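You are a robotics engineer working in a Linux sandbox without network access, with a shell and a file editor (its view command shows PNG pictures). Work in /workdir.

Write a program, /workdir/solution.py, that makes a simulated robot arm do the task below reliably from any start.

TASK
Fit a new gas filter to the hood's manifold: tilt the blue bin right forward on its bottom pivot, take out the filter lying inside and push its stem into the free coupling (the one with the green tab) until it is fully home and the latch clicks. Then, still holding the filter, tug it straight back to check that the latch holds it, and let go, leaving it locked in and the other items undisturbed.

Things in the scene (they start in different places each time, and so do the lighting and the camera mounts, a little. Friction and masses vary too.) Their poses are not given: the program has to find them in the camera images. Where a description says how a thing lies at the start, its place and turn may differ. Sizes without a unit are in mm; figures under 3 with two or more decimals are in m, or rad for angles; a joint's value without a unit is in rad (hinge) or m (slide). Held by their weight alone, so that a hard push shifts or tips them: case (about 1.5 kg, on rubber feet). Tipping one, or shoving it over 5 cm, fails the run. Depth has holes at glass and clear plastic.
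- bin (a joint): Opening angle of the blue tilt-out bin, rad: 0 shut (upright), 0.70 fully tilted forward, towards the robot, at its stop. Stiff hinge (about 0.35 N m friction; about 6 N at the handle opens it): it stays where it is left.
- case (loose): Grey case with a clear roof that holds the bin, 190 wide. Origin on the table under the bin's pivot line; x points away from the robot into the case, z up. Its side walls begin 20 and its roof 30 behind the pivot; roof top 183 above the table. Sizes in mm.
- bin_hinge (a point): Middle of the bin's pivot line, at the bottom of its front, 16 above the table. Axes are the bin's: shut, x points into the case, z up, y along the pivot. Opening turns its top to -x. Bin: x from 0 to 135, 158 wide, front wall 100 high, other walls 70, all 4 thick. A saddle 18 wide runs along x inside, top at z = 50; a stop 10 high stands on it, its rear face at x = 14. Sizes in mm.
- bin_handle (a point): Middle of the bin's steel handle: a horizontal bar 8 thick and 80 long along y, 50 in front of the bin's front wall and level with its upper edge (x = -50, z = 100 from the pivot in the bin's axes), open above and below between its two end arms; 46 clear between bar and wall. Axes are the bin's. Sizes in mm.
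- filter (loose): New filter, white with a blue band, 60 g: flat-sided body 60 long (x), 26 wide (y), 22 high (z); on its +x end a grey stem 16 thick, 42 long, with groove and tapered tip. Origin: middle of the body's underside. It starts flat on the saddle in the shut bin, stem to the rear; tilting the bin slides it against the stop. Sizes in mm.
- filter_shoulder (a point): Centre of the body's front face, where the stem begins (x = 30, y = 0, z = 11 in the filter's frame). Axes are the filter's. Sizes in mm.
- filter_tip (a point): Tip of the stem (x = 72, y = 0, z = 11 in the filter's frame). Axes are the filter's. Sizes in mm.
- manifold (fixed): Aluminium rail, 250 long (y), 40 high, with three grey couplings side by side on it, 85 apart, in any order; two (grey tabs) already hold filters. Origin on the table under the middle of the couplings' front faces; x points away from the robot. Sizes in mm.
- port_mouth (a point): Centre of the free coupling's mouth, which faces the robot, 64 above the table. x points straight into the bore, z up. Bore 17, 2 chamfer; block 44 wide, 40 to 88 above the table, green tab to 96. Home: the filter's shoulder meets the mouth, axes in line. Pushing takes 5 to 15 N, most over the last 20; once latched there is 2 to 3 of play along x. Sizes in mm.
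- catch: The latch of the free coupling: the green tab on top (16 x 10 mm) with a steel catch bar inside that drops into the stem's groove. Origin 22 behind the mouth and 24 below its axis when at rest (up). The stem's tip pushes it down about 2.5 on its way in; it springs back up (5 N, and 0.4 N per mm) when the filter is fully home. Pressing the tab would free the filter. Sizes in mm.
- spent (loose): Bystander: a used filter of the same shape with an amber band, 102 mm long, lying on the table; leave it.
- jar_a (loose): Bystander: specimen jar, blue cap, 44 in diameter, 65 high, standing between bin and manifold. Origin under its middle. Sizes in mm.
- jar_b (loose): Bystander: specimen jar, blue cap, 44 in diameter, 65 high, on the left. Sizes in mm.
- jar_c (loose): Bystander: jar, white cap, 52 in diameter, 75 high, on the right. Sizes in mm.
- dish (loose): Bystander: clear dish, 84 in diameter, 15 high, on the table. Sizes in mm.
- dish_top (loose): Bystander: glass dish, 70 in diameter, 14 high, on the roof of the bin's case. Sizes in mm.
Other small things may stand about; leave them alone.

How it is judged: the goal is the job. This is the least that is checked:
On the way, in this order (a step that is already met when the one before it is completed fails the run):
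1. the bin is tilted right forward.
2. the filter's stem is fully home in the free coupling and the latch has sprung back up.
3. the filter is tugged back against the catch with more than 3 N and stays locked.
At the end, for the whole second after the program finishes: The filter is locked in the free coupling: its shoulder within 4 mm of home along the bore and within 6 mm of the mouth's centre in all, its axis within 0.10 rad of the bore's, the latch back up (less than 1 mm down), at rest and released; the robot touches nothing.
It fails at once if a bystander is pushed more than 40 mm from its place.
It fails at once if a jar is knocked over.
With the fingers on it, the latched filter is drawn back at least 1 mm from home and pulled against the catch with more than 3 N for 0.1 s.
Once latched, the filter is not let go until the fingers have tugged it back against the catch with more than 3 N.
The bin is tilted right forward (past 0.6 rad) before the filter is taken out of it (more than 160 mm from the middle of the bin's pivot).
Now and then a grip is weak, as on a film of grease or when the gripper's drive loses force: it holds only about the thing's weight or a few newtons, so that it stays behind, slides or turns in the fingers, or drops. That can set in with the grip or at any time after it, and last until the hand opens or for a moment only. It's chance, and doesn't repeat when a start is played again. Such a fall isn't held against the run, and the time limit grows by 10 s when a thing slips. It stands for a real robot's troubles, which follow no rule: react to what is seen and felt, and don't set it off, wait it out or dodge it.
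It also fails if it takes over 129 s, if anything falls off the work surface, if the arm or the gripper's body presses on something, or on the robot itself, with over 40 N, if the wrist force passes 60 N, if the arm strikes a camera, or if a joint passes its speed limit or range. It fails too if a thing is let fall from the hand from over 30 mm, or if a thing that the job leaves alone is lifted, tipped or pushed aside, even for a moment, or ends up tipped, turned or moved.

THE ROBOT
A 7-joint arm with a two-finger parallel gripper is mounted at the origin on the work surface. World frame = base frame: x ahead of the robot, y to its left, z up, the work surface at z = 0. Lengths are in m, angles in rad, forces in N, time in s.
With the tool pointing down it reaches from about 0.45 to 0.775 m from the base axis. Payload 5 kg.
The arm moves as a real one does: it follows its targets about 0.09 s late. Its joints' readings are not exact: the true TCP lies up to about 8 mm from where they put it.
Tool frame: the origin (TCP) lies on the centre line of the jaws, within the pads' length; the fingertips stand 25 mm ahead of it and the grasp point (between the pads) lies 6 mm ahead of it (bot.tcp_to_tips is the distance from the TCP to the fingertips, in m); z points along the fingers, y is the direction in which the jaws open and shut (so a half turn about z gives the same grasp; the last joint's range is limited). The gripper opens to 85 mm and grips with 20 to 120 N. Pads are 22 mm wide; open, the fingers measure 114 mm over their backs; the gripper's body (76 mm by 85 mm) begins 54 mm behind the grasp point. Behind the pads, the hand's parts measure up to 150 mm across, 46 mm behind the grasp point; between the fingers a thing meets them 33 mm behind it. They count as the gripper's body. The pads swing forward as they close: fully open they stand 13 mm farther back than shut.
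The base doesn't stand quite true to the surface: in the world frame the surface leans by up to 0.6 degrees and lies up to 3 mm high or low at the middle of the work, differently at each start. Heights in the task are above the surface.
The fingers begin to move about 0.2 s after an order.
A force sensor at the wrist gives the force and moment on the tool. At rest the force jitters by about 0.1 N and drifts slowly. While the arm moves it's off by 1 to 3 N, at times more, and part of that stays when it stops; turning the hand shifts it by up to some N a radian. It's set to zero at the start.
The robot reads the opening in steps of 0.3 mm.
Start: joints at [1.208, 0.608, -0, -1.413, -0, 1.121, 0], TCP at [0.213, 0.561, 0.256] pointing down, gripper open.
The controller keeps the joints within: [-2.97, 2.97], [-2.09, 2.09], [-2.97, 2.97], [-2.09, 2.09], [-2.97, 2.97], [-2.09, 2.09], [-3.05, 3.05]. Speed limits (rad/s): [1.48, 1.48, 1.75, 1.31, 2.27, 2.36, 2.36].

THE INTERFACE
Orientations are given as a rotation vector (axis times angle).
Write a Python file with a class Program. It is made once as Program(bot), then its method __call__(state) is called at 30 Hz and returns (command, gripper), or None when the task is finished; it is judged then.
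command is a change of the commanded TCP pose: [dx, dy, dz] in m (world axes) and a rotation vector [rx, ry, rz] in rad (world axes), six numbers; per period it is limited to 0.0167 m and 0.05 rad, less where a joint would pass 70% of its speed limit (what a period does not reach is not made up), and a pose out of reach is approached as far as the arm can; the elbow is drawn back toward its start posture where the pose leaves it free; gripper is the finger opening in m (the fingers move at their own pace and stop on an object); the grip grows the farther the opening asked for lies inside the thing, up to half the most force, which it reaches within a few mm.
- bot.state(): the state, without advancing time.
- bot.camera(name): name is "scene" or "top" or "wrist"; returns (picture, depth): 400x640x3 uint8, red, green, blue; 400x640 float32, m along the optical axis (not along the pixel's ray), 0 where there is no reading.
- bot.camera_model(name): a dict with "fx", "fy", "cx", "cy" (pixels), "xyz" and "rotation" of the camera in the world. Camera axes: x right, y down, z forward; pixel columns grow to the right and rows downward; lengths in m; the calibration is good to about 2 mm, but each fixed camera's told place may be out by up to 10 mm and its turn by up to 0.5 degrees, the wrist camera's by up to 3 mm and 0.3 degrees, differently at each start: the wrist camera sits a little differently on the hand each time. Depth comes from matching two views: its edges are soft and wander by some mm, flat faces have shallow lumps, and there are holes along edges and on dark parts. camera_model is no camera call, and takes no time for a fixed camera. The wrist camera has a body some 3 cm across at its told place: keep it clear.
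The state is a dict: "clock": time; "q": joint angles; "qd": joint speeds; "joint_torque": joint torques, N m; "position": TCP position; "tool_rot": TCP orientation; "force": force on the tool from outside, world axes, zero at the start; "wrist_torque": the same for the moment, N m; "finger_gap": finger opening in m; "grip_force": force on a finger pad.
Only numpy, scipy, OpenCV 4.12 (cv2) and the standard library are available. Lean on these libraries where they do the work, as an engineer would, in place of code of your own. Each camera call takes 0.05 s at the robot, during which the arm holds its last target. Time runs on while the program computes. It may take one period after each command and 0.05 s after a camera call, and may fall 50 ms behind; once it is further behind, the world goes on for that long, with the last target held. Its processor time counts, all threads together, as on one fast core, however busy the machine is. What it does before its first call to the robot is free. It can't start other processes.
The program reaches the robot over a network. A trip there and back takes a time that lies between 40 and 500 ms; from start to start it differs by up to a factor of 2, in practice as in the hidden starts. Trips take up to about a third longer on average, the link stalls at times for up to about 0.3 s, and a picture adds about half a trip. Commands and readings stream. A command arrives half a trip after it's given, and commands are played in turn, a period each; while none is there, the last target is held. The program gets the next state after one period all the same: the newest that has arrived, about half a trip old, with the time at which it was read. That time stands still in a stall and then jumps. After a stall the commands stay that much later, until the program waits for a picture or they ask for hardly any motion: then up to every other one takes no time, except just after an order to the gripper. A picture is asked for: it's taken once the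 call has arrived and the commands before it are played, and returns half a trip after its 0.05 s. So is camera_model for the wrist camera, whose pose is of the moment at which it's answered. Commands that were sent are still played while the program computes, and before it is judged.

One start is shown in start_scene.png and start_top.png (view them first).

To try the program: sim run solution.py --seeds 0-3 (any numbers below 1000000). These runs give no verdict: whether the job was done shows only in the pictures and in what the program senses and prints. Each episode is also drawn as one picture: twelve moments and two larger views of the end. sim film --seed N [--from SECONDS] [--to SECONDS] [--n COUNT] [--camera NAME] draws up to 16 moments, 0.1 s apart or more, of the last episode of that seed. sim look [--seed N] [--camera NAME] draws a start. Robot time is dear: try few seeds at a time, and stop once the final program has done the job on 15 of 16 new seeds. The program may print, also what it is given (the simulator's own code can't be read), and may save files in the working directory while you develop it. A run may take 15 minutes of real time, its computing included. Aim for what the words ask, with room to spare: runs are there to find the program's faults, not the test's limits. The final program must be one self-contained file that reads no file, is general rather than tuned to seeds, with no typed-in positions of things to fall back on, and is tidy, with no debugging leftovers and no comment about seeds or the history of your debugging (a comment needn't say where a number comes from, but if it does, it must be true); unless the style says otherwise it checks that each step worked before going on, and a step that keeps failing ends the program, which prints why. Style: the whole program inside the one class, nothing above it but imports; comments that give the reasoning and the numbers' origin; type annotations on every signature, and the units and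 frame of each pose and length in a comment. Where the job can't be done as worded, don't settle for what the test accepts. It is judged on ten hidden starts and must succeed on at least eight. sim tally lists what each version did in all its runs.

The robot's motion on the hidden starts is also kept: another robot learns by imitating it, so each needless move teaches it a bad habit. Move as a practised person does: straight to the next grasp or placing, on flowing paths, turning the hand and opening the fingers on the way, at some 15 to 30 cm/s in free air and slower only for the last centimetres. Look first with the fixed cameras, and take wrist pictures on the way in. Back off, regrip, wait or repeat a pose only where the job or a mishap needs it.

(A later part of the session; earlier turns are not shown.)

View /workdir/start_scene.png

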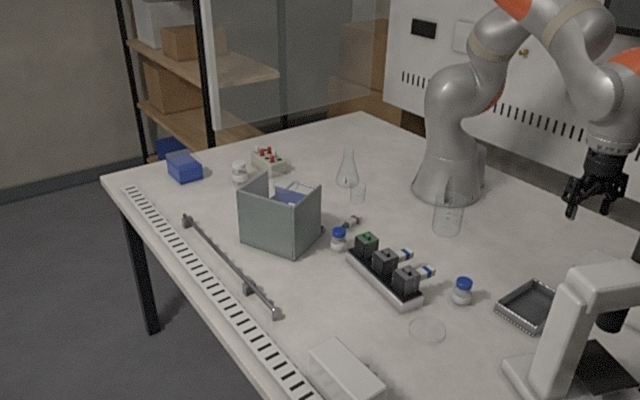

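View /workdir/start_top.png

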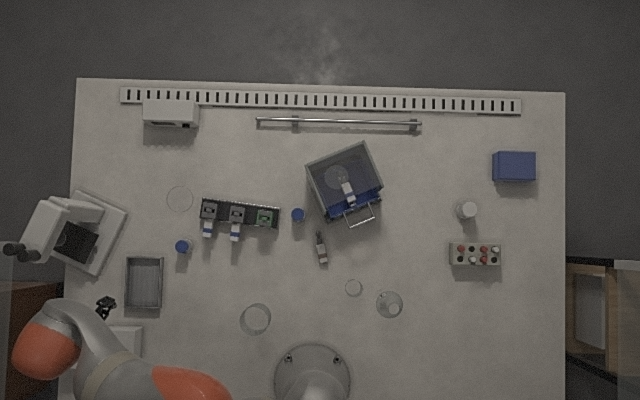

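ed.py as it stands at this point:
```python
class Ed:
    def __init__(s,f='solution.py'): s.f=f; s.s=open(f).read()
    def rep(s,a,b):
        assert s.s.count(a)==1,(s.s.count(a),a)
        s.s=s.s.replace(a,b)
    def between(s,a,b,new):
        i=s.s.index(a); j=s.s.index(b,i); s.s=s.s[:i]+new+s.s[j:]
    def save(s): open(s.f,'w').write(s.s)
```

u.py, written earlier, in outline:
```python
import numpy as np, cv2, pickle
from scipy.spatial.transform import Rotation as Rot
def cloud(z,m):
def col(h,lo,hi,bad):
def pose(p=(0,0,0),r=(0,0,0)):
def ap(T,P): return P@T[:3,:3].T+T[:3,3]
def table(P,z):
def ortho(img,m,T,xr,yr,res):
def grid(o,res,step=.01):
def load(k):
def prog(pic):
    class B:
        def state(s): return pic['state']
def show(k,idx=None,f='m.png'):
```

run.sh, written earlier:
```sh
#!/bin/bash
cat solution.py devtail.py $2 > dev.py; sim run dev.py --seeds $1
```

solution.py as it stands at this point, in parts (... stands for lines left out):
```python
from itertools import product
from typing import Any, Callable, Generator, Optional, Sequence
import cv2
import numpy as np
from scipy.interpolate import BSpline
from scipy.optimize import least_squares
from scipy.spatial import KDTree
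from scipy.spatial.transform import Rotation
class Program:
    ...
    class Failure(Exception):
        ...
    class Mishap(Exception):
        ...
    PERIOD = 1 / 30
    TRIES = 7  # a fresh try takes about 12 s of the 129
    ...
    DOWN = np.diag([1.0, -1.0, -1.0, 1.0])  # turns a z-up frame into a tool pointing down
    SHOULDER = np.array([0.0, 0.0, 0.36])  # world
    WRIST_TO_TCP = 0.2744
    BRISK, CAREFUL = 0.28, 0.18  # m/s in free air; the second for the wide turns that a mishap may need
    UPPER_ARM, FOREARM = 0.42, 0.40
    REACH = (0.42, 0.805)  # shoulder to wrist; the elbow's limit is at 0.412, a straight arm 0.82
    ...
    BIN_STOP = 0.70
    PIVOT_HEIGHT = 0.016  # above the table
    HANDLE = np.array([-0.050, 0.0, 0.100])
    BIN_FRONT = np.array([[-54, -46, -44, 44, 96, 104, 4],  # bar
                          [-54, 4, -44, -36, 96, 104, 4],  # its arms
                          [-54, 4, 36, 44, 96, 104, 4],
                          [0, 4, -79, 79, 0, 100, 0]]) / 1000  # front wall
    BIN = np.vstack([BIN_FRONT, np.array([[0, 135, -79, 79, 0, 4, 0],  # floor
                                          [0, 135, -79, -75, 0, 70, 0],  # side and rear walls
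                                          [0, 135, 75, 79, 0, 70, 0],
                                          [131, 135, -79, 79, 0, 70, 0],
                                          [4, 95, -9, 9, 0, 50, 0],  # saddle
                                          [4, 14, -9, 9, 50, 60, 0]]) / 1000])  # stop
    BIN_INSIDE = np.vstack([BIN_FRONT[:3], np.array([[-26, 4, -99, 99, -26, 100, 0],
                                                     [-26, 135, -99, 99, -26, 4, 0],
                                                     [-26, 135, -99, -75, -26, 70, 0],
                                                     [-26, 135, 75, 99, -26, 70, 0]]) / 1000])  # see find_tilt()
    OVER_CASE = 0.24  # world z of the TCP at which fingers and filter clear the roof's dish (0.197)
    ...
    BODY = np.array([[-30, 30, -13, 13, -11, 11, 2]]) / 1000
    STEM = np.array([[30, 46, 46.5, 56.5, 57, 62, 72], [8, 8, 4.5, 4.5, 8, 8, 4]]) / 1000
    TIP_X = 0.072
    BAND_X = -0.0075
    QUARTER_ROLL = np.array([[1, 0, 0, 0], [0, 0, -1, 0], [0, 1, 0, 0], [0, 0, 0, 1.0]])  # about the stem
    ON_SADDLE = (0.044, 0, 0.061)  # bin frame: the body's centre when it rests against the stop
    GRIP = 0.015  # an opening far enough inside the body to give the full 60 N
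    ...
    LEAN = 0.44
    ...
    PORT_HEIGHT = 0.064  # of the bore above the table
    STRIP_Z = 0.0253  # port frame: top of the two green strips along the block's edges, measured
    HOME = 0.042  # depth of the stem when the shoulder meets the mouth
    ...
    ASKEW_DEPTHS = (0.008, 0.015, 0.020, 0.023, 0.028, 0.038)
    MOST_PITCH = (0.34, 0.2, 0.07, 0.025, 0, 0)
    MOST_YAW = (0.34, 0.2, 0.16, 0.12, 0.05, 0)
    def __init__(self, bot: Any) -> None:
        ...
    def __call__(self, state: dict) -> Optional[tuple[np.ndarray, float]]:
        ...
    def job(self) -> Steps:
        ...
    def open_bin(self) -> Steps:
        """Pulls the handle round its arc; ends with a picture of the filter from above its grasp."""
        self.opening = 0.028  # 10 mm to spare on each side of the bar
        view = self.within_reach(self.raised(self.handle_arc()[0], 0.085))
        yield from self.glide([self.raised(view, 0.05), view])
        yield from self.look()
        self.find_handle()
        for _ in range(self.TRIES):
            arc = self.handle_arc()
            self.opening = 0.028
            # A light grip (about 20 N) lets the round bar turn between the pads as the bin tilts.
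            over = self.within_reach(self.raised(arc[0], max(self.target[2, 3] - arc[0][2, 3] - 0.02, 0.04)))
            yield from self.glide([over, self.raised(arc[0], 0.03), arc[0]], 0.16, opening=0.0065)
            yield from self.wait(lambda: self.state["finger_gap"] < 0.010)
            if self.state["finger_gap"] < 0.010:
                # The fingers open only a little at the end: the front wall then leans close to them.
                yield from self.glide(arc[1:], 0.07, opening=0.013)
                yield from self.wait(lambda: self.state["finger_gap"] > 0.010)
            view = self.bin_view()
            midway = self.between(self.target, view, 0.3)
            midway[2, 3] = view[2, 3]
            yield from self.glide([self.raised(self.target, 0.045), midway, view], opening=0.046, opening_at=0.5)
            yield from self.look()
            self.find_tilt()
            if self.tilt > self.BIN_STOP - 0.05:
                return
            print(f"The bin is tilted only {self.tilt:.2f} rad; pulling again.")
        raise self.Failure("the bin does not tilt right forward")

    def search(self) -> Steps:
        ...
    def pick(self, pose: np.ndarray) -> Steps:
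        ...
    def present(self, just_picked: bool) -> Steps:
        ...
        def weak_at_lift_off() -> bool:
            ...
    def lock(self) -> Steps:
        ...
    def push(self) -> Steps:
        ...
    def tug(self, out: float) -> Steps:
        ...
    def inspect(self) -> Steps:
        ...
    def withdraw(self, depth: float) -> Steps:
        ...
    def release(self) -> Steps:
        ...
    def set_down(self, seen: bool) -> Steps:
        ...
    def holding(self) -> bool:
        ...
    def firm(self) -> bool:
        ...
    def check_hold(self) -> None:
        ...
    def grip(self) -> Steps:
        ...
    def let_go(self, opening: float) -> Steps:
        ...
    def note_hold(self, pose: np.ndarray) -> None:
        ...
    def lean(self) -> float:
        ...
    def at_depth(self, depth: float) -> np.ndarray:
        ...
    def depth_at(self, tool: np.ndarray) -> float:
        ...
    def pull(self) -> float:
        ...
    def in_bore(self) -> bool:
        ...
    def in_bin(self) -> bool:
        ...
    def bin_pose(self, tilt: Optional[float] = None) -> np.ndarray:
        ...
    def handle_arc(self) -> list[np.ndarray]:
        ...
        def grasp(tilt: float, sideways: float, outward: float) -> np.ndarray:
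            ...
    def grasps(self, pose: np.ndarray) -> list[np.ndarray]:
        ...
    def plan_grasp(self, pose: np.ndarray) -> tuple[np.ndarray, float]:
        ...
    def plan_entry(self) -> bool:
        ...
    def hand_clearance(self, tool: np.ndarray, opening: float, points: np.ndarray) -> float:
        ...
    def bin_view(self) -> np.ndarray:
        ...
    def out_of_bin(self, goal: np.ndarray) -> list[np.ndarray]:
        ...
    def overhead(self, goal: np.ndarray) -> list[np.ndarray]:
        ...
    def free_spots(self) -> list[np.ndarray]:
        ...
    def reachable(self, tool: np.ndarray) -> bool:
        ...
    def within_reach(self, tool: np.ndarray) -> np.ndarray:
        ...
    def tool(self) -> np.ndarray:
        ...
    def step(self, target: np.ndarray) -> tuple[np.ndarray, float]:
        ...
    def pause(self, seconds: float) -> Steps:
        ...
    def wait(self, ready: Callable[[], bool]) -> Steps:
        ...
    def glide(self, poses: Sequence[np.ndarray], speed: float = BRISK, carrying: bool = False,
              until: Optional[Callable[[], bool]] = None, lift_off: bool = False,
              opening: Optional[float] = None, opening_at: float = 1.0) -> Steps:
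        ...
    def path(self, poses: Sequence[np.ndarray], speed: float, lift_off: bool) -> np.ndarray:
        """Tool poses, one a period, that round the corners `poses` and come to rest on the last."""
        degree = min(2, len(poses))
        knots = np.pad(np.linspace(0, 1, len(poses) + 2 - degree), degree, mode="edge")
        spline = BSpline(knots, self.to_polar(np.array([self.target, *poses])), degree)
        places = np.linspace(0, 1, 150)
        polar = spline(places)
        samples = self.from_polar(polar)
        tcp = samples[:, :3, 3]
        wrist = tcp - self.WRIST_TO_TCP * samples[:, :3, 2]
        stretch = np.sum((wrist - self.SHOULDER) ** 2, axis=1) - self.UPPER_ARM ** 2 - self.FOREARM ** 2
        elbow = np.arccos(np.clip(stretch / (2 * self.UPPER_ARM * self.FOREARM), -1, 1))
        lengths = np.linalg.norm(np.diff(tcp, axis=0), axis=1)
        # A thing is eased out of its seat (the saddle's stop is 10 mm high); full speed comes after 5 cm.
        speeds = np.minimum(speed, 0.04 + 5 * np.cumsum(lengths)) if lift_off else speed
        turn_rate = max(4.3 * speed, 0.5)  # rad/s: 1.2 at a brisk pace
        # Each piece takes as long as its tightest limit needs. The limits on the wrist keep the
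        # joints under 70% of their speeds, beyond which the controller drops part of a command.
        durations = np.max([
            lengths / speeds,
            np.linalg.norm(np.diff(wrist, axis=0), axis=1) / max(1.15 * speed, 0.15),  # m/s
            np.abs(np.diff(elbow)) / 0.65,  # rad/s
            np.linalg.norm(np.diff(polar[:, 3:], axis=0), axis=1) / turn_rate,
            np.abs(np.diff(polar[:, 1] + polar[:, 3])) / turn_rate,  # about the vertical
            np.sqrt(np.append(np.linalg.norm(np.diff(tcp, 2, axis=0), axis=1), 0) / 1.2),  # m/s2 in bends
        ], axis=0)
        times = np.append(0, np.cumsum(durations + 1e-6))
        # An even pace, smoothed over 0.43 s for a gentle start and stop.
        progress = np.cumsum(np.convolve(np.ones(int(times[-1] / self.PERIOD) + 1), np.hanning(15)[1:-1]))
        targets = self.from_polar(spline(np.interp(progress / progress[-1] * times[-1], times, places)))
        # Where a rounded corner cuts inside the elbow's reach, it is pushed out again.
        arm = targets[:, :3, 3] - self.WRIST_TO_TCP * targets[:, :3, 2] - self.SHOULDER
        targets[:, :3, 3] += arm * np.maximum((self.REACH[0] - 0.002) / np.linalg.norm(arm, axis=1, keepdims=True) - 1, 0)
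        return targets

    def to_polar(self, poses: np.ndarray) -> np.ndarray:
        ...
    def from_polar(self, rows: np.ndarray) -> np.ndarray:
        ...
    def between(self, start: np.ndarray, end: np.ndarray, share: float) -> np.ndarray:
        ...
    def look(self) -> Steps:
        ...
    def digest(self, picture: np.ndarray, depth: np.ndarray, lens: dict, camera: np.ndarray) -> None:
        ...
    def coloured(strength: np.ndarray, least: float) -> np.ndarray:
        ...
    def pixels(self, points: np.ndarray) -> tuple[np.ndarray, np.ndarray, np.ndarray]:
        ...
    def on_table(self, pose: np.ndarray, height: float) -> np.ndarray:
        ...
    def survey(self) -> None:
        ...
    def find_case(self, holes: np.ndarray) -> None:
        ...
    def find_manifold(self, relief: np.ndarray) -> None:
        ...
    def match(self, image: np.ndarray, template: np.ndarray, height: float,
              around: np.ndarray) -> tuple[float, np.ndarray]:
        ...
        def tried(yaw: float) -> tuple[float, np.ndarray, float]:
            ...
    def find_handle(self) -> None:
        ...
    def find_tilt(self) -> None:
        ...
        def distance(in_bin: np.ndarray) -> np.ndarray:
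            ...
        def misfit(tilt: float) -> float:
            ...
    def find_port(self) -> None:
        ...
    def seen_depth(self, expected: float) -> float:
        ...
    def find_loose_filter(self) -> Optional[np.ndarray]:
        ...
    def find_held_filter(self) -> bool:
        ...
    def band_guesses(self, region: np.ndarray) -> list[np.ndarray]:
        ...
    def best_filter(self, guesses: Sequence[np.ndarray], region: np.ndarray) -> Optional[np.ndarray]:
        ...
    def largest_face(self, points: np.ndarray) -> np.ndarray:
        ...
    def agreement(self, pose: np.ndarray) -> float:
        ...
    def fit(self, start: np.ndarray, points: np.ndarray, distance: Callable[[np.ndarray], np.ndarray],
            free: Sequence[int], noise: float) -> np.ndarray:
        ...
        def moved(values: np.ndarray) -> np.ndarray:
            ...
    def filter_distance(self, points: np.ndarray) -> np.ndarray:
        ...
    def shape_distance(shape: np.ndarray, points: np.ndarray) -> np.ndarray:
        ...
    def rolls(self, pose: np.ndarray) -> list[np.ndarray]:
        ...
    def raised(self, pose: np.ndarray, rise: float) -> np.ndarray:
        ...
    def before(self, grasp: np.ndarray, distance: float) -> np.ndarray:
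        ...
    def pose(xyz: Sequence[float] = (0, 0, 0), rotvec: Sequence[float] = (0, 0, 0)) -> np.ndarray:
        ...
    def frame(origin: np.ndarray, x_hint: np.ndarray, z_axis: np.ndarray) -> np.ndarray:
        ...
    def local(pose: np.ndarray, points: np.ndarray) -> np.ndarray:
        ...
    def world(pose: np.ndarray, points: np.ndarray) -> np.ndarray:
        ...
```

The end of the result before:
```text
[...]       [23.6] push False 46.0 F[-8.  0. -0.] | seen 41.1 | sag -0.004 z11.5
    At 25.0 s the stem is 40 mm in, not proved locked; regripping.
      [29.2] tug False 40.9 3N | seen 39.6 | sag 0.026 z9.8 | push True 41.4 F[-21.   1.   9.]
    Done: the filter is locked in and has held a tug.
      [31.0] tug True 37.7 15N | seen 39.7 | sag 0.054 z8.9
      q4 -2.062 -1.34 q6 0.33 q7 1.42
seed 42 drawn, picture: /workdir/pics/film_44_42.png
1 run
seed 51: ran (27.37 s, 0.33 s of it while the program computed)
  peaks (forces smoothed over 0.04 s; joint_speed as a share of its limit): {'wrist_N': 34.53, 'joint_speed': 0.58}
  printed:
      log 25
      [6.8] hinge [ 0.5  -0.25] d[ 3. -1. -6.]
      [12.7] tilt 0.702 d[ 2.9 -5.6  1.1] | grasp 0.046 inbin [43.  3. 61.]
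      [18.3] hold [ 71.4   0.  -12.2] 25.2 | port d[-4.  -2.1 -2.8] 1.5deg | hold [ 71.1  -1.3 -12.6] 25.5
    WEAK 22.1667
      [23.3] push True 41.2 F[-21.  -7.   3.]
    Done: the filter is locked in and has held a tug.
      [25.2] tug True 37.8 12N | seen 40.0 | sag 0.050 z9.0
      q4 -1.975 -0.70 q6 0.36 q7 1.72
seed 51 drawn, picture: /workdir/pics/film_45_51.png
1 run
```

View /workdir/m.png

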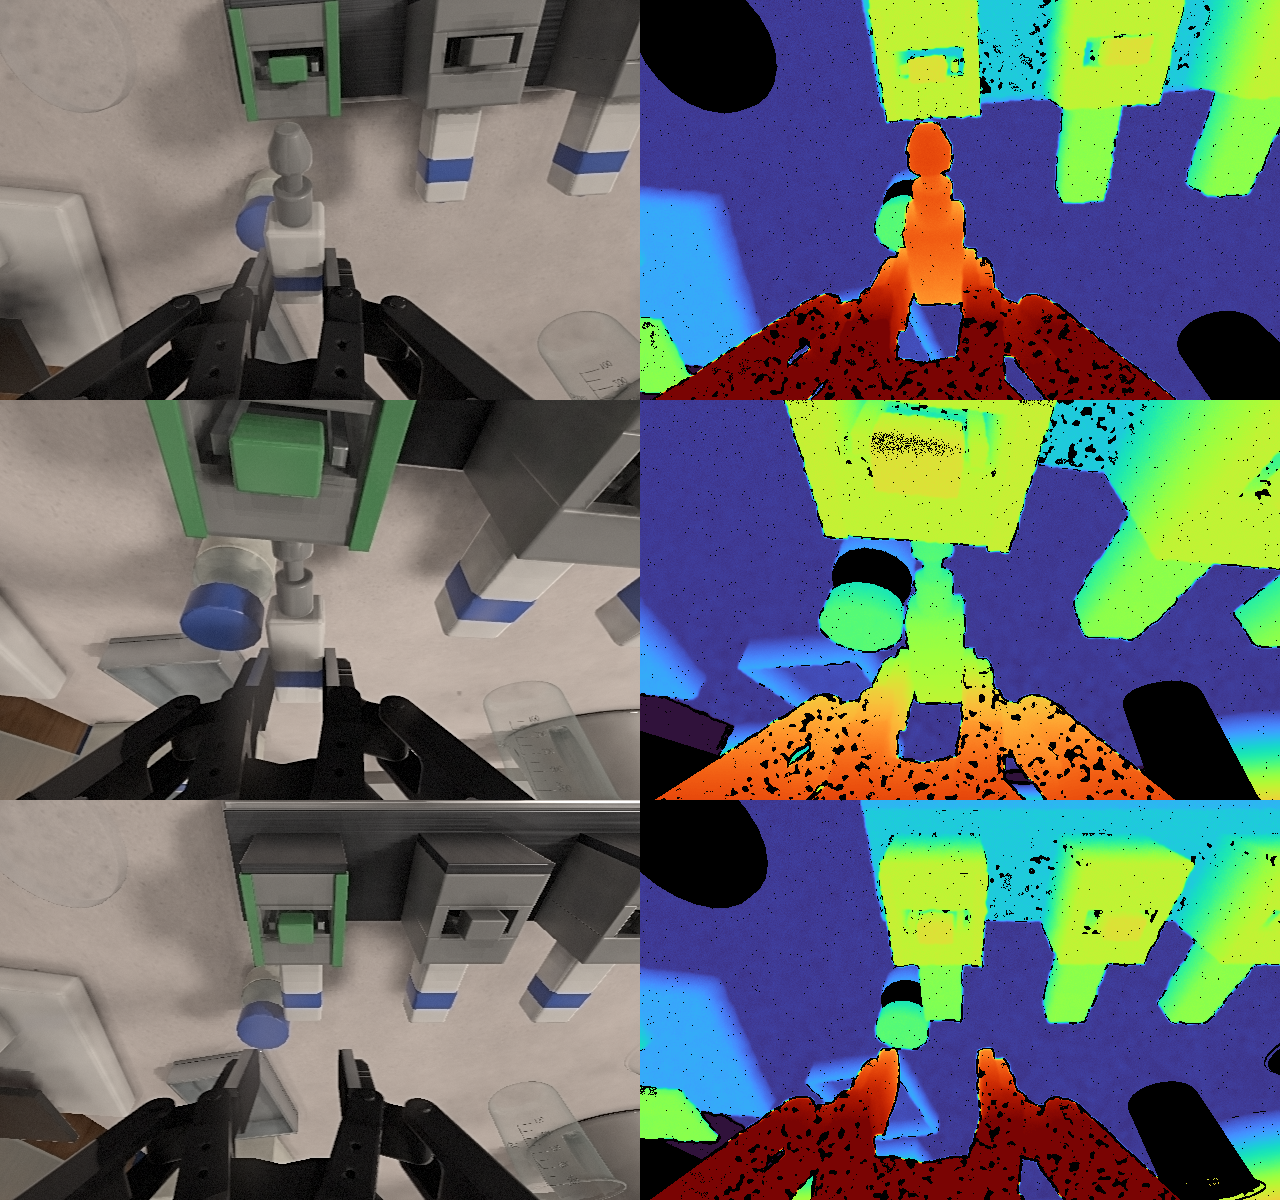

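```bash
cd /workdir; python3 - <<'E'
from ed import Ed
e=Ed()
e.rep('''                yield from self.wait(lambda: self.state["finger_gap"] > 0.010)
''','''                yield from self.wait(lambda: self.state["finger_gap"] > 0.010)
            else:
                yield from self.let_go(0.032)
''')
e.save()
E
cat > f_stay.py <<'E'
Dev=Program
class Program(Dev):
    """test only: the filter stays behind while the readings still claim a firm grip"""
    def fault(s,r):
        s.n=getattr(s,'n',0)
        if s.n==0 and s.firm(): s.n=1; print('STAY')
        if 0<s.n<18: s.n+=1; return r[0],.034
        return r
    def firm(s): return 0<getattr(s,'n',0)<24 or super().firm()
    def holding(s):
        if 18<=getattr(s,'n',0)<24: s.n+=1
        return 0<getattr(s,'n',0)<24 or super().holding()
E
./run.sh 15 f_stay.py; ./run.sh 16-17 f_drop.py; python3 -c "
from u import *
L,P=load(25); t=np.array([l[0]['clock'] for l in L]); X=np.array([l[0]['position'] for l in L]); R=Rot.from_rotvec([l[0]['tool_rot'] for l in L])
tt=np.arange(0,t[-1],.2); Xi=np.c_[[np.interp(tt,t,X[:,i]) for i in range(3)]].T
print(' '.join(f'{a:.1f}:{v:.0f}' for a,v in zip(tt,np.linalg.norm(np.diff(Xi,axis=0),axis=1)/.2*100)))"
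```

```text
seed 15: ran (29.42 s, 0.54 s of it while the program computed)
  peaks (forces smoothed over 0.04 s; joint_speed as a share of its limit): {'wrist_N': 26.67, 'joint_speed': 0.55}
  printed:
      log 26
      [6.3] hinge [0.5  0.19] d[-4. -0. -0.]
    STAY
    At 12.1 s the filter left the fingers; trying again.
      [12.1] tilt 0.699 d[ 0.9 -1.8  0.6] | grasp 0.046 inbin [43. -1. 61.] | hold [ 71.4   0.  -12.2] 25.2
      [18.5] grasp 0.046 inbin [43.  4. 61.] | hold [ 71.4   0.  -12.2] 25.2
      [24.1] port d[ 7.8  1.8 -1.1] -0.5deg | hold [ 71.7  -4.2 -11.6] 24.9
    Done: the filter is locked in and has held a tug.
      [27.4] push True 42.5 F[-20.   2.   2.] | tug True 39.4 12N | seen 41.0 | sag 0.039 z9.1
      q4 -2.053 -1.41 q6 0.43 q7 0.91
seed 15 drawn, picture: /workdir/pics/film_46_15.png
1 run
seed 16: ran (36.43 s, 0.53 s of it while the program computed)
  peaks (forces smoothed over 0.04 s; joint_speed as a share of its limit): {'wrist_N': 28.21, 'joint_speed': 0.56}
  printed:
      log 27
      [6.5] hinge [ 0.55 -0.2 ] d[ 2. 12. -4.]
      [12.3] tilt 0.703 d[-1.4  1.5 -0.1] | grasp 0.046 inbin [44.  4. 61.]
    DROP 0.66 [ 0.4266 -0.0144  0.2027]
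    At 16.2 s the filter left the fingers; trying again.
      [18.7] hold [ 71.4   0.  -12.2] 25.2 | grasp 0.046 inbin [-138.  232.  112.]
      [24.3] hold [ 71.4  -0.  -12.2] 25.2
      [30.0] port d[-2.7  3.5 -0.7] 1.0deg | hold [ 71.4   0.2 -12.5] 25.3
    Done: the filter is locked in and has held a tug.
      [34.3] push True 42.7 F[-22.  -6.   4.] | tug True 39.1 16N | seen 40.8 | sag 0.033 z9.2
      q4 -1.888 -1.41 q6 0.42 q7 1.84
seed 17: ran (36.2 s, 0.6 s of it while the program computed)
  peaks (forces smoothed over 0.04 s; joint_speed as a share of its limit): {'wrist_N': 27.21, 'joint_speed': 0.55}
  printed:
      log 28
      [6.5] hinge [0.52 0.11] d[ 9. -2. -2.]
      [12.3] tilt 0.700 d[ 2.3 -1.4  0.8] | grasp 0.046 inbin [43. -1. 61.] | hold [ 71.4  -0.  -12.2] 25.2
    DROP 0.54 [ 0.476  -0.0015  0.2297]
    At 13.8 s the filter left the fingers; trying again.
      [18.1] grasp 0.046 inbin [  58. -196.  -58.]
      [23.7] hold [73.5  0.  -7.6] 25.2
      [29.3] port d[ 6.7  0.5 -0.2] -0.1deg | hold [73.3 -0.1 -7.4] 24.9
    Done: the filter is locked in and has held a tug.
      [34.1] push True 42.5 F[-21.  -2.  -4.] | tug True 39.2 11N | seen 40.9 | sag 0.043 z8.2
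      q4 -2.001 -1.08 q6 0.39 q7 1.11
seed 16 drawn, picture: /workdir/pics/film_48_16.png
seed 17 drawn, picture: /workdir/pics/film_48_17.png
2 run
0.0:0 0.2:0 0.4:0 0.6:0 0.8:0 1.0:0 1.2:0 1.4:0 1.6:6 1.8:24 2.0:28 2.2:28 2.4:28 2.6:28 2.8:28 3.0:28 3.2:28 3.4:27 3.6:14 3.8:28 4.0:28 4.2:28 4.4:28 4.6:28 4.8:28 5.0:9 5.2:8 5.4:8 5.6:8 5.8:2 6.0:0 6.2:1 6.4:8 6.6:14 6.8:13 7.0:9 7.2:1 7.4:0 7.6:0 7.8:0 8.0:3 8.2:6 8.4:7 8.6:7 8.8:7 9.0:7 9.2:3 9.4:1 9.6:0 9.8:0 10.0:5 10.2:22 10.4:16 10.6:8 10.8:7 11.0:7 11.2:6 11.4:3 11.6:2 11.8:2 12.0:2 12.2:1 12.4:0 12.6:0 12.8:7 13.0:12 13.2:12 13.4:3 13.6:0 13.8:0 14.0:0 14.2:1 14.4:6 14.6:18 14.8:25 15.0:16 15.2:26 15.4:28 15.6:28 15.8:28 16.0:28 16.2:21 16.4:9 16.6:9 16.8:9 17.0:2 17.2:0 17.4:0 17.6:2 17.8:5 18.0:8 18.2:10 18.4:2 18.6:0 18.8:0 19.0:1 19.2:1 19.4:1 19.6:1 19.8:1 20.0:1 20.2:1 20.4:1 20.6:2 20.8:2 21.0:3 21.2:3 21.4:2 21.6:1 21.8:1 22.0:0 22.2:0 22.4:0 22.6:0 22.8:1 23.0:1 23.2:0 23.4:0 23.6:0 23.8:0 24.0:1 24.2:1 24.4:0 24.6:0 24.8:1
```

```bash
cd /workdir; python3 - <<'E'
from ed import Ed
e=Ed()
e.rep('''        lengths = np.linalg.norm(np.diff(tcp, axis=0), axis=1)
''','''        pieces = np.diff(tcp, axis=0)
        lengths = np.linalg.norm(pieces, axis=1)
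        swerves = np.linalg.norm(np.cross(pieces, np.gradient(pieces, axis=0)), axis=1) / (lengths + 1e-9)
''')
e.rep("np.sqrt(np.append(np.linalg.norm(np.diff(tcp, 2, axis=0), axis=1), 0) / 1.2),  # m/s2 in bends","np.sqrt(swerves / 0.8),  # m/s2 sideways, in bends")
e.save()
E
cat solution.py | head -620; awk 'length>125{print FILENAME": "FNR" "length}' solution.py; wc solution.py
```

```text
from itertools import product
from typing import Any, Callable, Generator, Optional, Sequence

import cv2
import numpy as np
from scipy.interpolate import BSpline
from scipy.optimize import least_squares
from scipy.spatial import KDTree
from scipy.spatial.transform import Rotation


class Program:
    """Tilts the bin open, takes out the filter, latches it in the green coupling and tugs it.

    Lengths are in m, angles in rad, forces in N and times in s; tables that end in "/ 1000" are
    written in mm. A pose is a 4x4 matrix, in the world frame unless its comment names another.
    The frames are:
      tool    at the TCP, z along the fingers, y across the jaws, the wrist camera on its +x side
      hinge   middle of the bin's pivot, x into the case, z up; "bin" is this frame, tilted
      filter  centre of the body (on the stem's axis), x along the stem, y across the 26 mm width
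      port    centre of the free coupling's mouth, x into the bore, z up
    "Depth" of the stem is its tip's x in the port frame. The job is a generator that yields one
    command a period. A shape is a table of rounded boxes: x from, to, y from, to, z from, to, radius.
    """

    Steps = Generator[tuple[np.ndarray, float], None, Any]

    class Failure(Exception):
        """The job cannot go on."""

    class Mishap(Exception):
        """The filter slipped, fell or jammed; another try may work."""

    PERIOD = 1 / 30
    TRIES = 7  # a fresh try takes about 12 s of the 129

    # The arm. Its lengths were checked against the joint and TCP readings.
    DOWN = np.diag([1.0, -1.0, -1.0, 1.0])  # turns a z-up frame into a tool pointing down
    SHOULDER = np.array([0.0, 0.0, 0.36])  # world
    WRIST_TO_TCP = 0.2744
    BRISK, CAREFUL = 0.28, 0.18  # m/s in free air; the second for the wide turns that a mishap may need
    UPPER_ARM, FOREARM = 0.42, 0.40
    REACH = (0.42, 0.805)  # shoulder to wrist; the elbow's limit is at 0.412, a straight arm 0.82

    # The bin, in its own frame. Sizes are the task's; the saddle's length and the stop's
    # thickness are estimates from wrist pictures.
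    BIN_STOP = 0.70
    PIVOT_HEIGHT = 0.016  # above the table
    HANDLE = np.array([-0.050, 0.0, 0.100])
    BIN_FRONT = np.array([[-54, -46, -44, 44, 96, 104, 4],  # bar
                          [-54, 4, -44, -36, 96, 104, 4],  # its arms
                          [-54, 4, 36, 44, 96, 104, 4],
                          [0, 4, -79, 79, 0, 100, 0]]) / 1000  # front wall
    BIN = np.vstack([BIN_FRONT, np.array([[0, 135, -79, 79, 0, 4, 0],  # floor
                                          [0, 135, -79, -75, 0, 70, 0],  # side and rear walls
                                          [0, 135, 75, 79, 0, 70, 0],
                                          [131, 135, -79, 79, 0, 70, 0],
                                          [4, 95, -9, 9, 0, 50, 0],  # saddle
                                          [4, 14, -9, 9, 50, 60, 0]]) / 1000])  # stop
    BIN_INSIDE = np.vstack([BIN_FRONT[:3], np.array([[-26, 4, -99, 99, -26, 100, 0],
                                                     [-26, 135, -99, 99, -26, 4, 0],
                                                     [-26, 135, -99, -75, -26, 70, 0],
                                                     [-26, 135, 75, 99, -26, 70, 0]]) / 1000])  # see find_tilt()
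    OVER_CASE = 0.24  # world z of the TCP at which fingers and filter clear the roof's dish (0.197)

    # The filter, in its own frame. The band's middle and the stem's profile (x, radius) were
    # measured in wrist pictures.
    BODY = np.array([[-30, 30, -13, 13, -11, 11, 2]]) / 1000
    STEM = np.array([[30, 46, 46.5, 56.5, 57, 62, 72], [8, 8, 4.5, 4.5, 8, 8, 4]]) / 1000
    TIP_X = 0.072
    BAND_X = -0.0075
    QUARTER_ROLL = np.array([[1, 0, 0, 0], [0, 0, -1, 0], [0, 1, 0, 0], [0, 0, 0, 1.0]])  # about the stem
    ON_SADDLE = (0.044, 0, 0.061)  # bin frame: the body's centre when it rests against the stop
    GRIP = 0.015  # an opening far enough inside the body to give the full 60 N
    # The hand leans over the stem by this much. Square to the filter in the tilted bin, the wrist
    # would come too near the shoulder; much more lean would bring the hand down on the coupling.
    LEAN = 0.44

    # The coupling.
    PORT_HEIGHT = 0.064  # of the bore above the table
    STRIP_Z = 0.0253  # port frame: top of the two green strips along the block's edges, measured
    HOME = 0.042  # depth of the stem when the shoulder meets the mouth
    # How far the stem may be askew (rad) at each depth. Its short head turns in the bore like a ball
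    # and the groove leaves 4 mm of room; from 26 mm on the thick root leaves only 0.5 mm. Nose down
    # it must be straight sooner, or the tip stubs on the catch bar 22 mm in.
    ASKEW_DEPTHS = (0.008, 0.015, 0.020, 0.023, 0.028, 0.038)
    MOST_PITCH = (0.34, 0.2, 0.07, 0.025, 0, 0)
    MOST_YAW = (0.34, 0.2, 0.16, 0.12, 0.05, 0)

    def __init__(self, bot: Any) -> None:
        self.bot = bot
        self.state = bot.state()
        self.target = self.tool()  # tool pose last commanded
        self.opening = 0.085  # finger opening last commanded
        self.rest_force = np.zeros(3)  # world; what the sensor reads when nothing is touched
        self.hinge = self.port = np.eye(4)  # both are found by survey()
        self.tilt = 0.0  # the bin's opening angle
        self.tip_in_hand = np.eye(4)  # tool frame: the held filter's axes at the tip of its stem
        self.askew = np.zeros(2)  # the filter's slant at entry, as shares of MOST_PITCH and MOST_YAW
        self.steps = self.job()

    def __call__(self, state: dict) -> Optional[tuple[np.ndarray, float]]:
        self.state = state
        try:
            return next(self.steps)
        except StopIteration:
            print("Done: the filter is locked in and has held a tug.")
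        except self.Failure as why:
            print(f"Giving up: {why}.")
        return None

    # ------------------------------------------------------------------ the job

    def job(self) -> Steps:
        self.survey()
        yield from self.open_bin()
        for _ in range(self.TRIES):
            try:
                loose = not self.holding()
                if loose:
                    yield from self.pick((yield from self.search()))
                if self.in_bore():
                    yield from self.glide([self.at_depth(self.depth_at(self.target))], 0.05)
                else:
                    yield from self.present(just_picked=loose)
                yield from self.lock()
                yield from self.release()
                return
            except self.Mishap as why:
                print(f"At {self.state['clock']:.1f} s {why}; trying again.")
                if not self.holding():
                    self.opening = 0.06
                    yield from self.pause(0.5)  # a fallen filter comes to rest
                    yield from self.look()
        raise self.Failure(f"the filter was not locked in after {self.TRIES} tries")

    def open_bin(self) -> Steps:
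        """Pulls the handle round its arc; ends with a picture of the filter from above its grasp."""
        self.opening = 0.028  # 10 mm to spare on each side of the bar
        view = self.within_reach(self.raised(self.handle_arc()[0], 0.085))
        yield from self.glide([self.raised(view, 0.05), view])
        yield from self.look()
        self.find_handle()
        for _ in range(self.TRIES):
            arc = self.handle_arc()
            self.opening = 0.028
            # A light grip (about 20 N) lets the round bar turn between the pads as the bin tilts.
            over = self.within_reach(self.raised(arc[0], max(self.target[2, 3] - arc[0][2, 3] - 0.02, 0.04)))
            yield from self.glide([over, self.raised(arc[0], 0.03), arc[0]], 0.16, opening=0.0065)
            yield from self.wait(lambda: self.state["finger_gap"] < 0.010)
            if self.state["finger_gap"] < 0.010:
                # The fingers open only a little at the end: the front wall then leans close to them.
                yield from self.glide(arc[1:], 0.07, opening=0.013)
                yield from self.wait(lambda: self.state["finger_gap"] > 0.010)
            else:
                yield from self.let_go(0.032)
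            view = self.bin_view()
            midway = self.between(self.target, view, 0.3)
            midway[2, 3] = view[2, 3]
            yield from self.glide([self.raised(self.target, 0.045), midway, view], opening=0.046, opening_at=0.5)
            yield from self.look()
            self.find_tilt()
            if self.tilt > self.BIN_STOP - 0.05:
                return
            print(f"The bin is tilted only {self.tilt:.2f} rad; pulling again.")
        raise self.Failure("the bin does not tilt right forward")

    def search(self) -> Steps:
        """Returns the loose filter's pose: from the last picture or, failing that, from higher up."""
        places = (self.target[:3, 3], self.world(self.hinge, np.array([-0.07, 0, 0])),
                  self.world(self.port, np.array([-0.07, 0, 0])))  # world
        pose = self.find_loose_filter()
        for x, y, _ in places:
            if pose is None:
                view = self.within_reach(self.pose((x, y, self.OVER_CASE), (0, 0, np.arctan2(y, x))) @ self.DOWN)
                yield from self.glide([*self.overhead(view), view], self.CAREFUL)
                yield from self.look()
                pose = self.find_loose_filter()
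        if pose is None:
            raise self.Failure("the filter is nowhere to be seen")
        return pose

    def pick(self, pose: np.ndarray) -> Steps:
        """Grips the filter that lies at `pose`."""
        grasp, self.opening = self.plan_grasp(pose)
        if np.linalg.norm((grasp - self.target)[:2, 3]) > 0.04 or np.abs(grasp - self.target)[:3, :3].max() > 0.3:
            # Seen from afar or askew, it is placed again from above the grasp.
            view = self.within_reach(self.before(grasp, 0.09))
            yield from self.glide([*self.overhead(view), view], self.CAREFUL)
            yield from self.look()
            closer = self.find_loose_filter()
            if closer is not None and np.linalg.norm((closer - pose)[:3, 3]) < 0.02:
                closer = min(self.rolls(closer), key=lambda rolled: np.linalg.norm(rolled - pose))
                pose, grasp = closer, closer @ np.linalg.inv(pose) @ grasp
        height = self.target[2, 3] - grasp[2, 3]
        route = [self.before(grasp, max(height - 0.01, 0.04)), self.before(grasp, 0.03), grasp]
        yield from self.glide(route, 0.16, opening=self.GRIP)
        yield from self.grip()
        self.note_hold(pose)

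    def present(self, just_picked: bool) -> Steps:
        """Carries the filter to the coupling and lines it up, its tip 2 mm short of the mouth."""
        # One picture on the way in shows both the stem and the coupling, so the errors of the
        # joint readings and of the camera's mount all but cancel. For it the hand is nearly upright,
        # so that the camera sees past the tip, and the filter's rear end 90 mm up, above any jar.
        views = [self.port @ self.pose((-0.004, 0, 0.065), (0, -pitch, 0)) @ np.linalg.inv(self.tip_in_hand)
                 for pitch in np.linspace(np.clip(self.lean() - 0.19, 0, 0.3), 0, 6)]
        view = next(filter(self.reachable, views), self.within_reach(views[-1]))
        route, speed = (self.out_of_bin(view), self.BRISK) if self.in_bin() else (self.overhead(view), self.CAREFUL)
        start = self.target

        def weak_at_lift_off() -> bool:
            return just_picked and not self.firm() and np.linalg.norm(self.target[:3, 3] - start[:3, 3]) < 0.012

        for _ in range(self.TRIES):
            if (yield from self.glide([*route, view], speed, carrying=True, until=weak_at_lift_off, lift_off=True)):
                break
            # The filter has hardly left its seat. The fingers open before the hand goes back down:
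            # if they have slid off it and closed, they would otherwise land on it.
            print(f"At {self.state['clock']:.1f} s the grip went weak; gripping again.")
            yield from self.let_go(0.036)
            yield from self.glide([start], opening=self.GRIP)
            yield from self.grip()
        else:
            raise self.Failure("the grip keeps going weak")
        yield from self.look()
        self.check_hold()
        self.rest_force = self.state["force"]
        self.find_port()
        expected = self.tip_in_hand[:3, 3]
        seen = self.find_held_filter()
        # In a firm grip the tip is within about 1 mm of where it was gripped; 5 mm is a slip.
        slipped = not seen or np.linalg.norm((self.tip_in_hand[:3, 3] - expected)[::2]) > 0.005
        if slipped or not self.firm() or not self.plan_entry():
            yield from self.set_down(seen)
            raise self.Mishap("the filter sat badly in the fingers and was put down")
        route = [self.raised(self.at_depth(-0.010), 0.035), self.at_depth(-0.011), self.at_depth(-0.002)]
        if not (yield from self.glide(route, 0.14, carrying=True, until=lambda: not self.firm())):
            raise self.Mishap("the grip faltered")

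    def lock(self) -> Steps:
        """Pushes the filter home and tugs it; a picture tells what to do if either is not felt."""
        for _ in range(self.TRIES):
            if (yield from self.push()) and (yield from self.tug(0)):
                return
            depth = yield from self.inspect()
            # A filter that may have latched (3 mm of play, 2 of doubt) is tugged before all else.
            if depth > self.HOME - 0.005:
                if (yield from self.tug(max(self.HOME - depth, 0))):
                    return
                depth = yield from self.inspect()
            # The stem's thick root, 26 mm from the tip, must be well in the bore before it can be let go.
            if not depth > 0.031:
                yield from self.withdraw(depth)
            print(f"At {self.state['clock']:.1f} s the stem is {depth * 1000:.0f} mm in, not proved locked; regripping.")
            yield from self.let_go(0.032)
            yield from self.glide([self.at_depth(depth)], 0.05, opening=self.GRIP)
            yield from self.grip()
        raise self.Failure("the latch does not hold the filter")

    def push(self) -> Steps:
        """Pushes along the bore; returns whether the shoulder was felt to meet the mouth."""
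        # Readings come up to half a second late, too late to stop on force alone. But the arm gives
        # about 1 mm per 12 N (measured), so the target's lead over the last reading bounds the force.
        depth = self.depth_at(self.target)
        # How far the way is free once the tip is in the mouth; less is known after a regrip in the bore.
        free = self.HOME + 0.001 if depth < 0 else self.HOME - 0.004
        deadline = self.state["clock"] + 10
        while self.state["clock"] < deadline and self.holding():
< truncated lines 270-398 >
...p_in_hand[2, 0], self.tip_in_hand[0, 0]))

    def at_depth(self, depth: float) -> np.ndarray:
        """The tool pose with the stem at that depth. A slant turns about the stem's head, whose
        widest part is 12 mm from the tip, or about the mouth until the head has reached it."""
        head = np.clip(depth, 0, 0.012)
        pitch, yaw = self.askew * [np.interp(depth, self.ASKEW_DEPTHS, most) for most in (self.MOST_PITCH, self.MOST_YAW)]
        slant = self.pose((depth - head, 0, 0), (0, pitch, yaw))  # port frame
        return self.port @ slant @ self.pose((head, 0, 0)) @ np.linalg.inv(self.tip_in_hand)

    def depth_at(self, tool: np.ndarray) -> float:
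        """The stem's depth with the tool at that pose, if the filter has not slipped."""
        return float(self.local(self.port, (tool @ self.tip_in_hand)[:3, 3])[0])

    def pull(self) -> float:
        """The force with which the hand draws the filter out of the bore; negative for a push."""
        return float((self.state["force"] - self.rest_force) @ self.port[:3, 0])

    def in_bore(self) -> bool:
        x, y, z = self.local(self.port, (self.target @ self.tip_in_hand)[:3, 3])
        return 0 < x < self.HOME + 0.005 and np.hypot(y, z) < 0.012

    def in_bin(self) -> bool:
        return bool(self.shape_distance(np.array([[0, 0.135, -0.079, 0.079, 0, 0.1, 0]]),
                                        self.local(self.bin_pose(), self.target[None, :3, 3]))[0] < 0.01)

    # ------------------------------------------------------------------ planning

    def bin_pose(self, tilt: Optional[float] = None) -> np.ndarray:
        return self.hinge @ self.pose(rotvec=(0, -(self.tilt if tilt is None else tilt), 0))

    def handle_arc(self) -> list[np.ndarray]:
        """Tool poses that carry the bar, 8 mm behind the fingertips, from where it is to the stop."""
        def grasp(tilt: float, sideways: float, outward: float) -> np.ndarray:
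            bar = self.local(self.hinge, self.world(self.bin_pose(tilt), self.HANDLE))  # hinge frame
            return (self.hinge @ self.pose(bar, (0, outward, 0)) @ self.pose(rotvec=(sideways, 0, 0))
                    @ self.pose((0, 0, self.bot.tcp_to_tips - 0.008), (0, 0, np.pi / 2)) @ self.DOWN)

        # The arc may end too near the base for an upright hand. Leaning along the bar is then
        # better than leaning outward, which brings the fingers nearer to the bin's front wall.
        leans = [(sideways, outward) for sideways in np.arange(-12, 13) * 0.05 for outward in np.arange(8) * 0.03]
        for lean in sorted(leans, key=lambda lean: np.hypot(lean[0], 4 * lean[1])):
            if self.reachable(grasp(self.BIN_STOP, *lean)):
                # The bar creeps in the pads by about 2 mm (0.02 rad) on the way, so the hand goes on by that.
                return [grasp(tilt, *lean) for tilt in np.linspace(self.tilt, self.BIN_STOP + 0.02, 12)]
        raise self.Failure("the bin's handle is out of reach")

    def grasps(self, pose: np.ndarray) -> list[np.ndarray]:
        """Reachable tool poses that grip the filter at `pose` by two opposite sides, best first."""
        sides = sorted(self.rolls(pose), key=lambda side: -side[2, 2])[:2]
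        leans = self.LEAN + np.array([0, 0.04, 0.08, 0.12, 0.16, 0.2, -0.1, -0.2, -0.3, -0.44, -0.6, -0.8, -1.0])
        ends = [self.port @ self.pose((depth - self.TIP_X, 0, 0)) for depth in (-0.011, self.HOME + 0.005)]
        good, awkward = [], []
        # Filter frame: with the fingertips at x = -8 mm the pads are near the centre of mass, and
        # the fingers stay 10 mm from the coupling. The pads' lowest corner (they are 22 mm wide)
        # is 4 mm above the underside, which covers the 3 mm by which the camera may be out.
        for side, roll, along, lean in product(sides, (0, 0.25, -0.25), (-0.008, -0.018), leans):
            tips = (along, 0, -0.007 + 0.011 * abs(np.sin(lean)) + 0.02 * abs(roll))
            hold = self.pose(tips, (0, lean, 0)) @ self.pose((0, 0, self.bot.tcp_to_tips - 0.001)) @ self.DOWN
            grasp = side @ self.pose(rotvec=(roll, 0, 0)) @ hold
            if grasp[2, 2] < -0.75 and self.reachable(grasp):
                # A hold in which the arm cannot do the whole push means a regrip on the table.
                (good if all(self.reachable(end @ hold) for end in ends) else awkward).append(grasp)
        return good + awkward

    def plan_grasp(self, pose: np.ndarray) -> tuple[np.ndarray, float]:
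        """The best grasp (tool pose, opening) of the filter at `pose` for which the hand meets nothing."""
        # The table is taken 3 mm lower, as grasps() has allowed for the camera's error there already.
        seen = self.solid & self.beyond_hand
        points = self.points[seen] - np.outer(self.heights[seen] < 0.004, (0, 0, 0.003))  # world
        points = points[np.linalg.norm((points - pose[:3, 3])[:, :2], axis=1) < np.where(points[:, 2] < 0.01, 0.06, 0.2)]
        points = points[self.filter_distance(self.local(pose, points)) > 0.004]
        points = points[np.unique(np.rint(points / 0.005), axis=0, return_index=True)[1]]
        # What lies outside this picture, or behind the hand, is known from the top camera.
        tall = self.tall + self.port[:3, 3]
        tall = tall[np.linalg.norm(tall - pose[:3, 3], axis=1) < 0.2]
        rows, columns, _ = self.pixels(tall)
        unseen = ~np.pad((self.beyond_hand & (self.depth > 0))[1:-1, 1:-1], 1)[rows, columns]
        # The clear roof and its dish give no depth: they are added as a slab, in the hinge frame.
        roof = np.mgrid[0.03:0.171:0.01, -0.095:0.096:0.01, 0.167:0.182:0.014].reshape(3, -1).T
        points = np.vstack([points, tall[unseen], self.world(self.hinge, roof)])
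        tight = []
        for grasp, opening in product(self.grasps(pose), (0.046, 0.035)):
            room = min(self.hand_clearance(self.before(grasp, short), opening, points) for short in (0, 0.04, 0.09))
            if room > 0.004:  # more than the camera may be out
                return grasp, opening
            tight.append((room, grasp, opening))
        room, grasp, opening = max(tight, key=lambda option: option[0], default=(-1, None, None))
        if room < -0.001:
            raise self.Failure("the filter lies where the hand cannot get at it")
        return grasp, opening

    def plan_entry(self) -> bool:
        """Chooses how the stem enters the mouth; returns whether the arm can reach all the way."""
        # The filter is 102 mm long, and a jar or a rack may stand nearer than that to the mouth. It
        # then goes in askew, its rear end swung up or aside, and straightens as the stem goes deeper.
        points = self.tall + self.port[:3, 3]  # world
        x, y, _ = self.local(self.port, points).T
        points = points[(x < -0.03) & (x > -0.2) & (np.abs(y) < 0.06)]
        points = np.vstack([points - (0, 0, lower) for lower in (0, 0.01, 0.02)])  # their sides too
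        options = []
        for share, towards in [(0, 0), *product((0.25, 0.5, 0.75, 1), (0, 0.6, -0.6, 1.2, -1.2))]:
            self.askew = share * np.array([np.cos(towards), np.sin(towards)])
            tools = [self.at_depth(depth) for depth in np.arange(-0.011, self.HOME + 0.005, 0.004)]
            if all(map(self.reachable, tools)):
                to_middle = self.tip_in_hand @ self.pose((-self.TIP_X, 0, 0))
                rooms = np.array([min(self.hand_clearance(tool, 0.026, points),
                                      self.filter_distance(self.local(tool @ to_middle, points)).min(initial=1))
                                  for tool in tools])
                options.append((np.sum(np.maximum(0.005 - rooms, 0) ** 2), self.askew))  # 5 mm: the top camera's blur
                if options[-1][0] == 0:
                    break
        self.askew = min(options, key=lambda option: option[0], default=(0, np.zeros(2)))[1]
        return bool(options)

    def hand_clearance(self, tool: np.ndarray, opening: float, points: np.ndarray) -> float:
        """Distance from the hand at that tool pose and opening to world points, two strays let pass."""
        # The +y half of the hand in the tool frame, from the task's sizes and wrist pictures.
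        gap = opening * 500  # mm from the centre line to a pad
        hand = np.array([[-11, 11, gap, gap + 9, 5, 24, 0],  # fingertip
                         [-11, 11, gap, gap + 15, -12, 5, 0],  # pad
                         [-13, 13, gap, gap + 32, -36, -12, 4],  # knuckle
                         [-19, 19, -gap, 55 + gap / 2, -90, -27, 4],  # links and palm
                         [-38, 38, -43, 43, -200, -48, 4],  # body
                         [63, 93, -23, 23, -133, -103, 0]]) / 1000  # camera
        folded = self.local(tool, points)
        folded[:, 1] = np.abs(folded[:, 1])
        return float(np.partition(self.shape_distance(hand, folded), 2)[2]) if len(points) > 2 else 1.0

    def bin_view(self) -> np.ndarray:
        """The tool pose 70 mm above the grasp of a filter that rests against the open bin's stop."""
        grasps = self.grasps(self.bin_pose(self.BIN_STOP) @ self.pose(self.ON_SADDLE))
        if not grasps:
            raise self.Failure("the inside of the bin is out of reach")
        return self.within_reach(self.raised(grasps[0], 0.07))

    def out_of_bin(self, goal: np.ndarray) -> list[np.ndarray]:
        """Tool poses that lead from the grasp in the bin towards the tool pose `goal`."""
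        # Square off the saddle first, which also draws the stem out from under the roof. The hand
        # rights itself as far as the elbow needs.
        lift = self.pose(0.075 * self.bin_pose()[:3, 2]) @ self.target
        lifts = [lift @ self.pose(rotvec=(0, -angle, 0)) for angle in np.arange(0, 0.4, 0.02)]
        lift = next(filter(self.reachable, lifts), self.within_reach(lift))
        # Then up in front of the roof, staying that high until the hand is past the case's side.
        front = np.array([-0.07, 0, self.OVER_CASE - 0.025])  # hinge frame
        clear = self.within_reach(self.hinge @ self.pose(front) @ self.DOWN)
        aside = abs(self.local(self.hinge, goal[:3, 3])[1])
        route = [lift, clear]
        # From there it sinks towards the goal, 0.12 in front of the manifold: over open table, and
        # not over the fitted filters, should it drop.
        for reached, height in ((min(0.17, 0.8 * aside), clear[2, 3]), (aside - 0.07, goal[2, 3] + 0.025)):
            if reached > 0.2 or len(route) == 2:
                corner = self.between(clear, goal, reached / aside)
                corner[:3, 3] = clear[:3, 3] + (goal - clear)[:3, 3] * reached / aside
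                corner[:3, 3] -= self.port[:3, 0] * np.clip(self.local(self.port, corner[:3, 3])[0] + 0.12, 0, 0.05)
                corner[2, 3] = height
                route.append(corner)
        return route

    def overhead(self, goal: np.ndarray) -> list[np.ndarray]:
        """Tool poses that lead straight up, across above what lies between, and down towards `goal`."""
        line = self.local(self.hinge, np.linspace(self.target[:3, 3], goal[:3, 3], 12))  # hinge frame
        height = max(self.target[2, 3], goal[2, 3])  # world z
        if np.linalg.norm((line[-1] - line[0])[:2]) > 0.08 or np.abs(goal - self.target)[:3, :3].max() > 0.6:
            by_case = ((np.abs(line[:, 1]) < 0.17) & (line[:, 0] > -0.15)).any()
            height = max(height, self.OVER_CASE if by_case else 0.17)  # the tabs stand 0.096 high
        return [self.within_reach(self.raised(pose, share * (height - pose[2, 3])))
                for pose, share in ((self.target, 0.7), (self.target, 1), (goal, 1), (goal, 0.7))]

    def free_spots(self) -> list[np.ndarray]:
        """Poses on the table with room for the filter and the hand, nearest to the coupling first."""
        offsets = np.mgrid[-0.23:-0.12:0.02, -0.24:0.25:0.02].reshape(2, -1).T  # port frame
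        spots = [self.on_table(self.port @ self.pose((x, y, 0)), 0)
                 for x, y in sorted(offsets, key=np.linalg.norm)]
        # Room along the whole filter: 55 mm covers the open fingers and the top camera's error.
        # The open bin's handle was not in that picture, so its middle is kept 110 mm away.
        bar = self.world(self.bin_pose(), self.HANDLE)
        return [spot for spot in spots if np.linalg.norm((spot[:3, 3] - bar)[:2]) > 0.11
                and self.clutter.query(self.world(spot, np.array([[-0.01, 0, 0], [0.05, 0, 0]]))[:, :2])[0].min() > 0.055]

    def reachable(self, tool: np.ndarray) -> bool:
        wrist = tool[:3, 3] - self.WRIST_TO_TCP * tool[:3, 2]
        return self.REACH[0] <= np.linalg.norm(wrist - self.SHOULDER) <= self.REACH[1]

    def within_reach(self, tool: np.ndarray) -> np.ndarray:
        """The tool pose, raised as far as the elbow's limit needs."""
        return next(filter(self.reachable, (self.raised(tool, rise) for rise in np.arange(0, 0.2, 0.005))), tool)

    # ------------------------------------------------------------------ moving

    def tool(self) -> np.ndarray:
        """The tool pose last read."""
        return self.pose(self.state["position"], self.state["tool_rot"])

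    def step(self, target: np.ndarray) -> tuple[np.ndarray, float]:
        """The command that makes the tool pose `target` the arm's target."""
        turn = Rotation.from_matrix(target[:3, :3] @ self.target[:3, :3].T).as_rotvec()
        command = np.concatenate([target[:3, 3] - self.target[:3, 3], turn])
        self.target = target
        return command, self.opening

    def pause(self, seconds: float) -> Steps:
        for _ in range(round(seconds / self.PERIOD)):
            yield self.step(self.target)

    def wait(self, ready: Callable[[], bool]) -> Steps:
        """Holds still until `ready`, at most 2 s: a slow trip, a stall and the fingers' own time."""
        deadline = self.state["clock"] + 2
        while not ready() and self.state["clock"] < deadline:
            yield self.step(self.target)

    def glide(self, poses: Sequence[np.ndarray], speed: float = BRISK, carrying: bool = False,
              until: Optional[Callable[[], bool]] = None, lift_off: bool = False,
              opening: Optional[float] = None, opening_at: float = 1.0) -> Steps:
        """Follows path(); returns False if `until` cut it short. `opening` is ordered at the share
        `opening_at` of the way, at the latest 5 periods before the end: the fingers take 0.2 s to start."""
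        targets = self.path(poses, speed, lift_off)
        at_start = self.state["force"]
        for index, target in enumerate(targets):
            if opening is not None and index >= min(opening_at * len(targets), len(targets) - 5):
                self.opening = opening
            if np.linalg.norm(self.state["force"]) > np.linalg.norm(at_start) + 30:
                raise self.Failure("the hand ran into something")
solution.py: 972 131
 1050  8162 65147 solution.py
```

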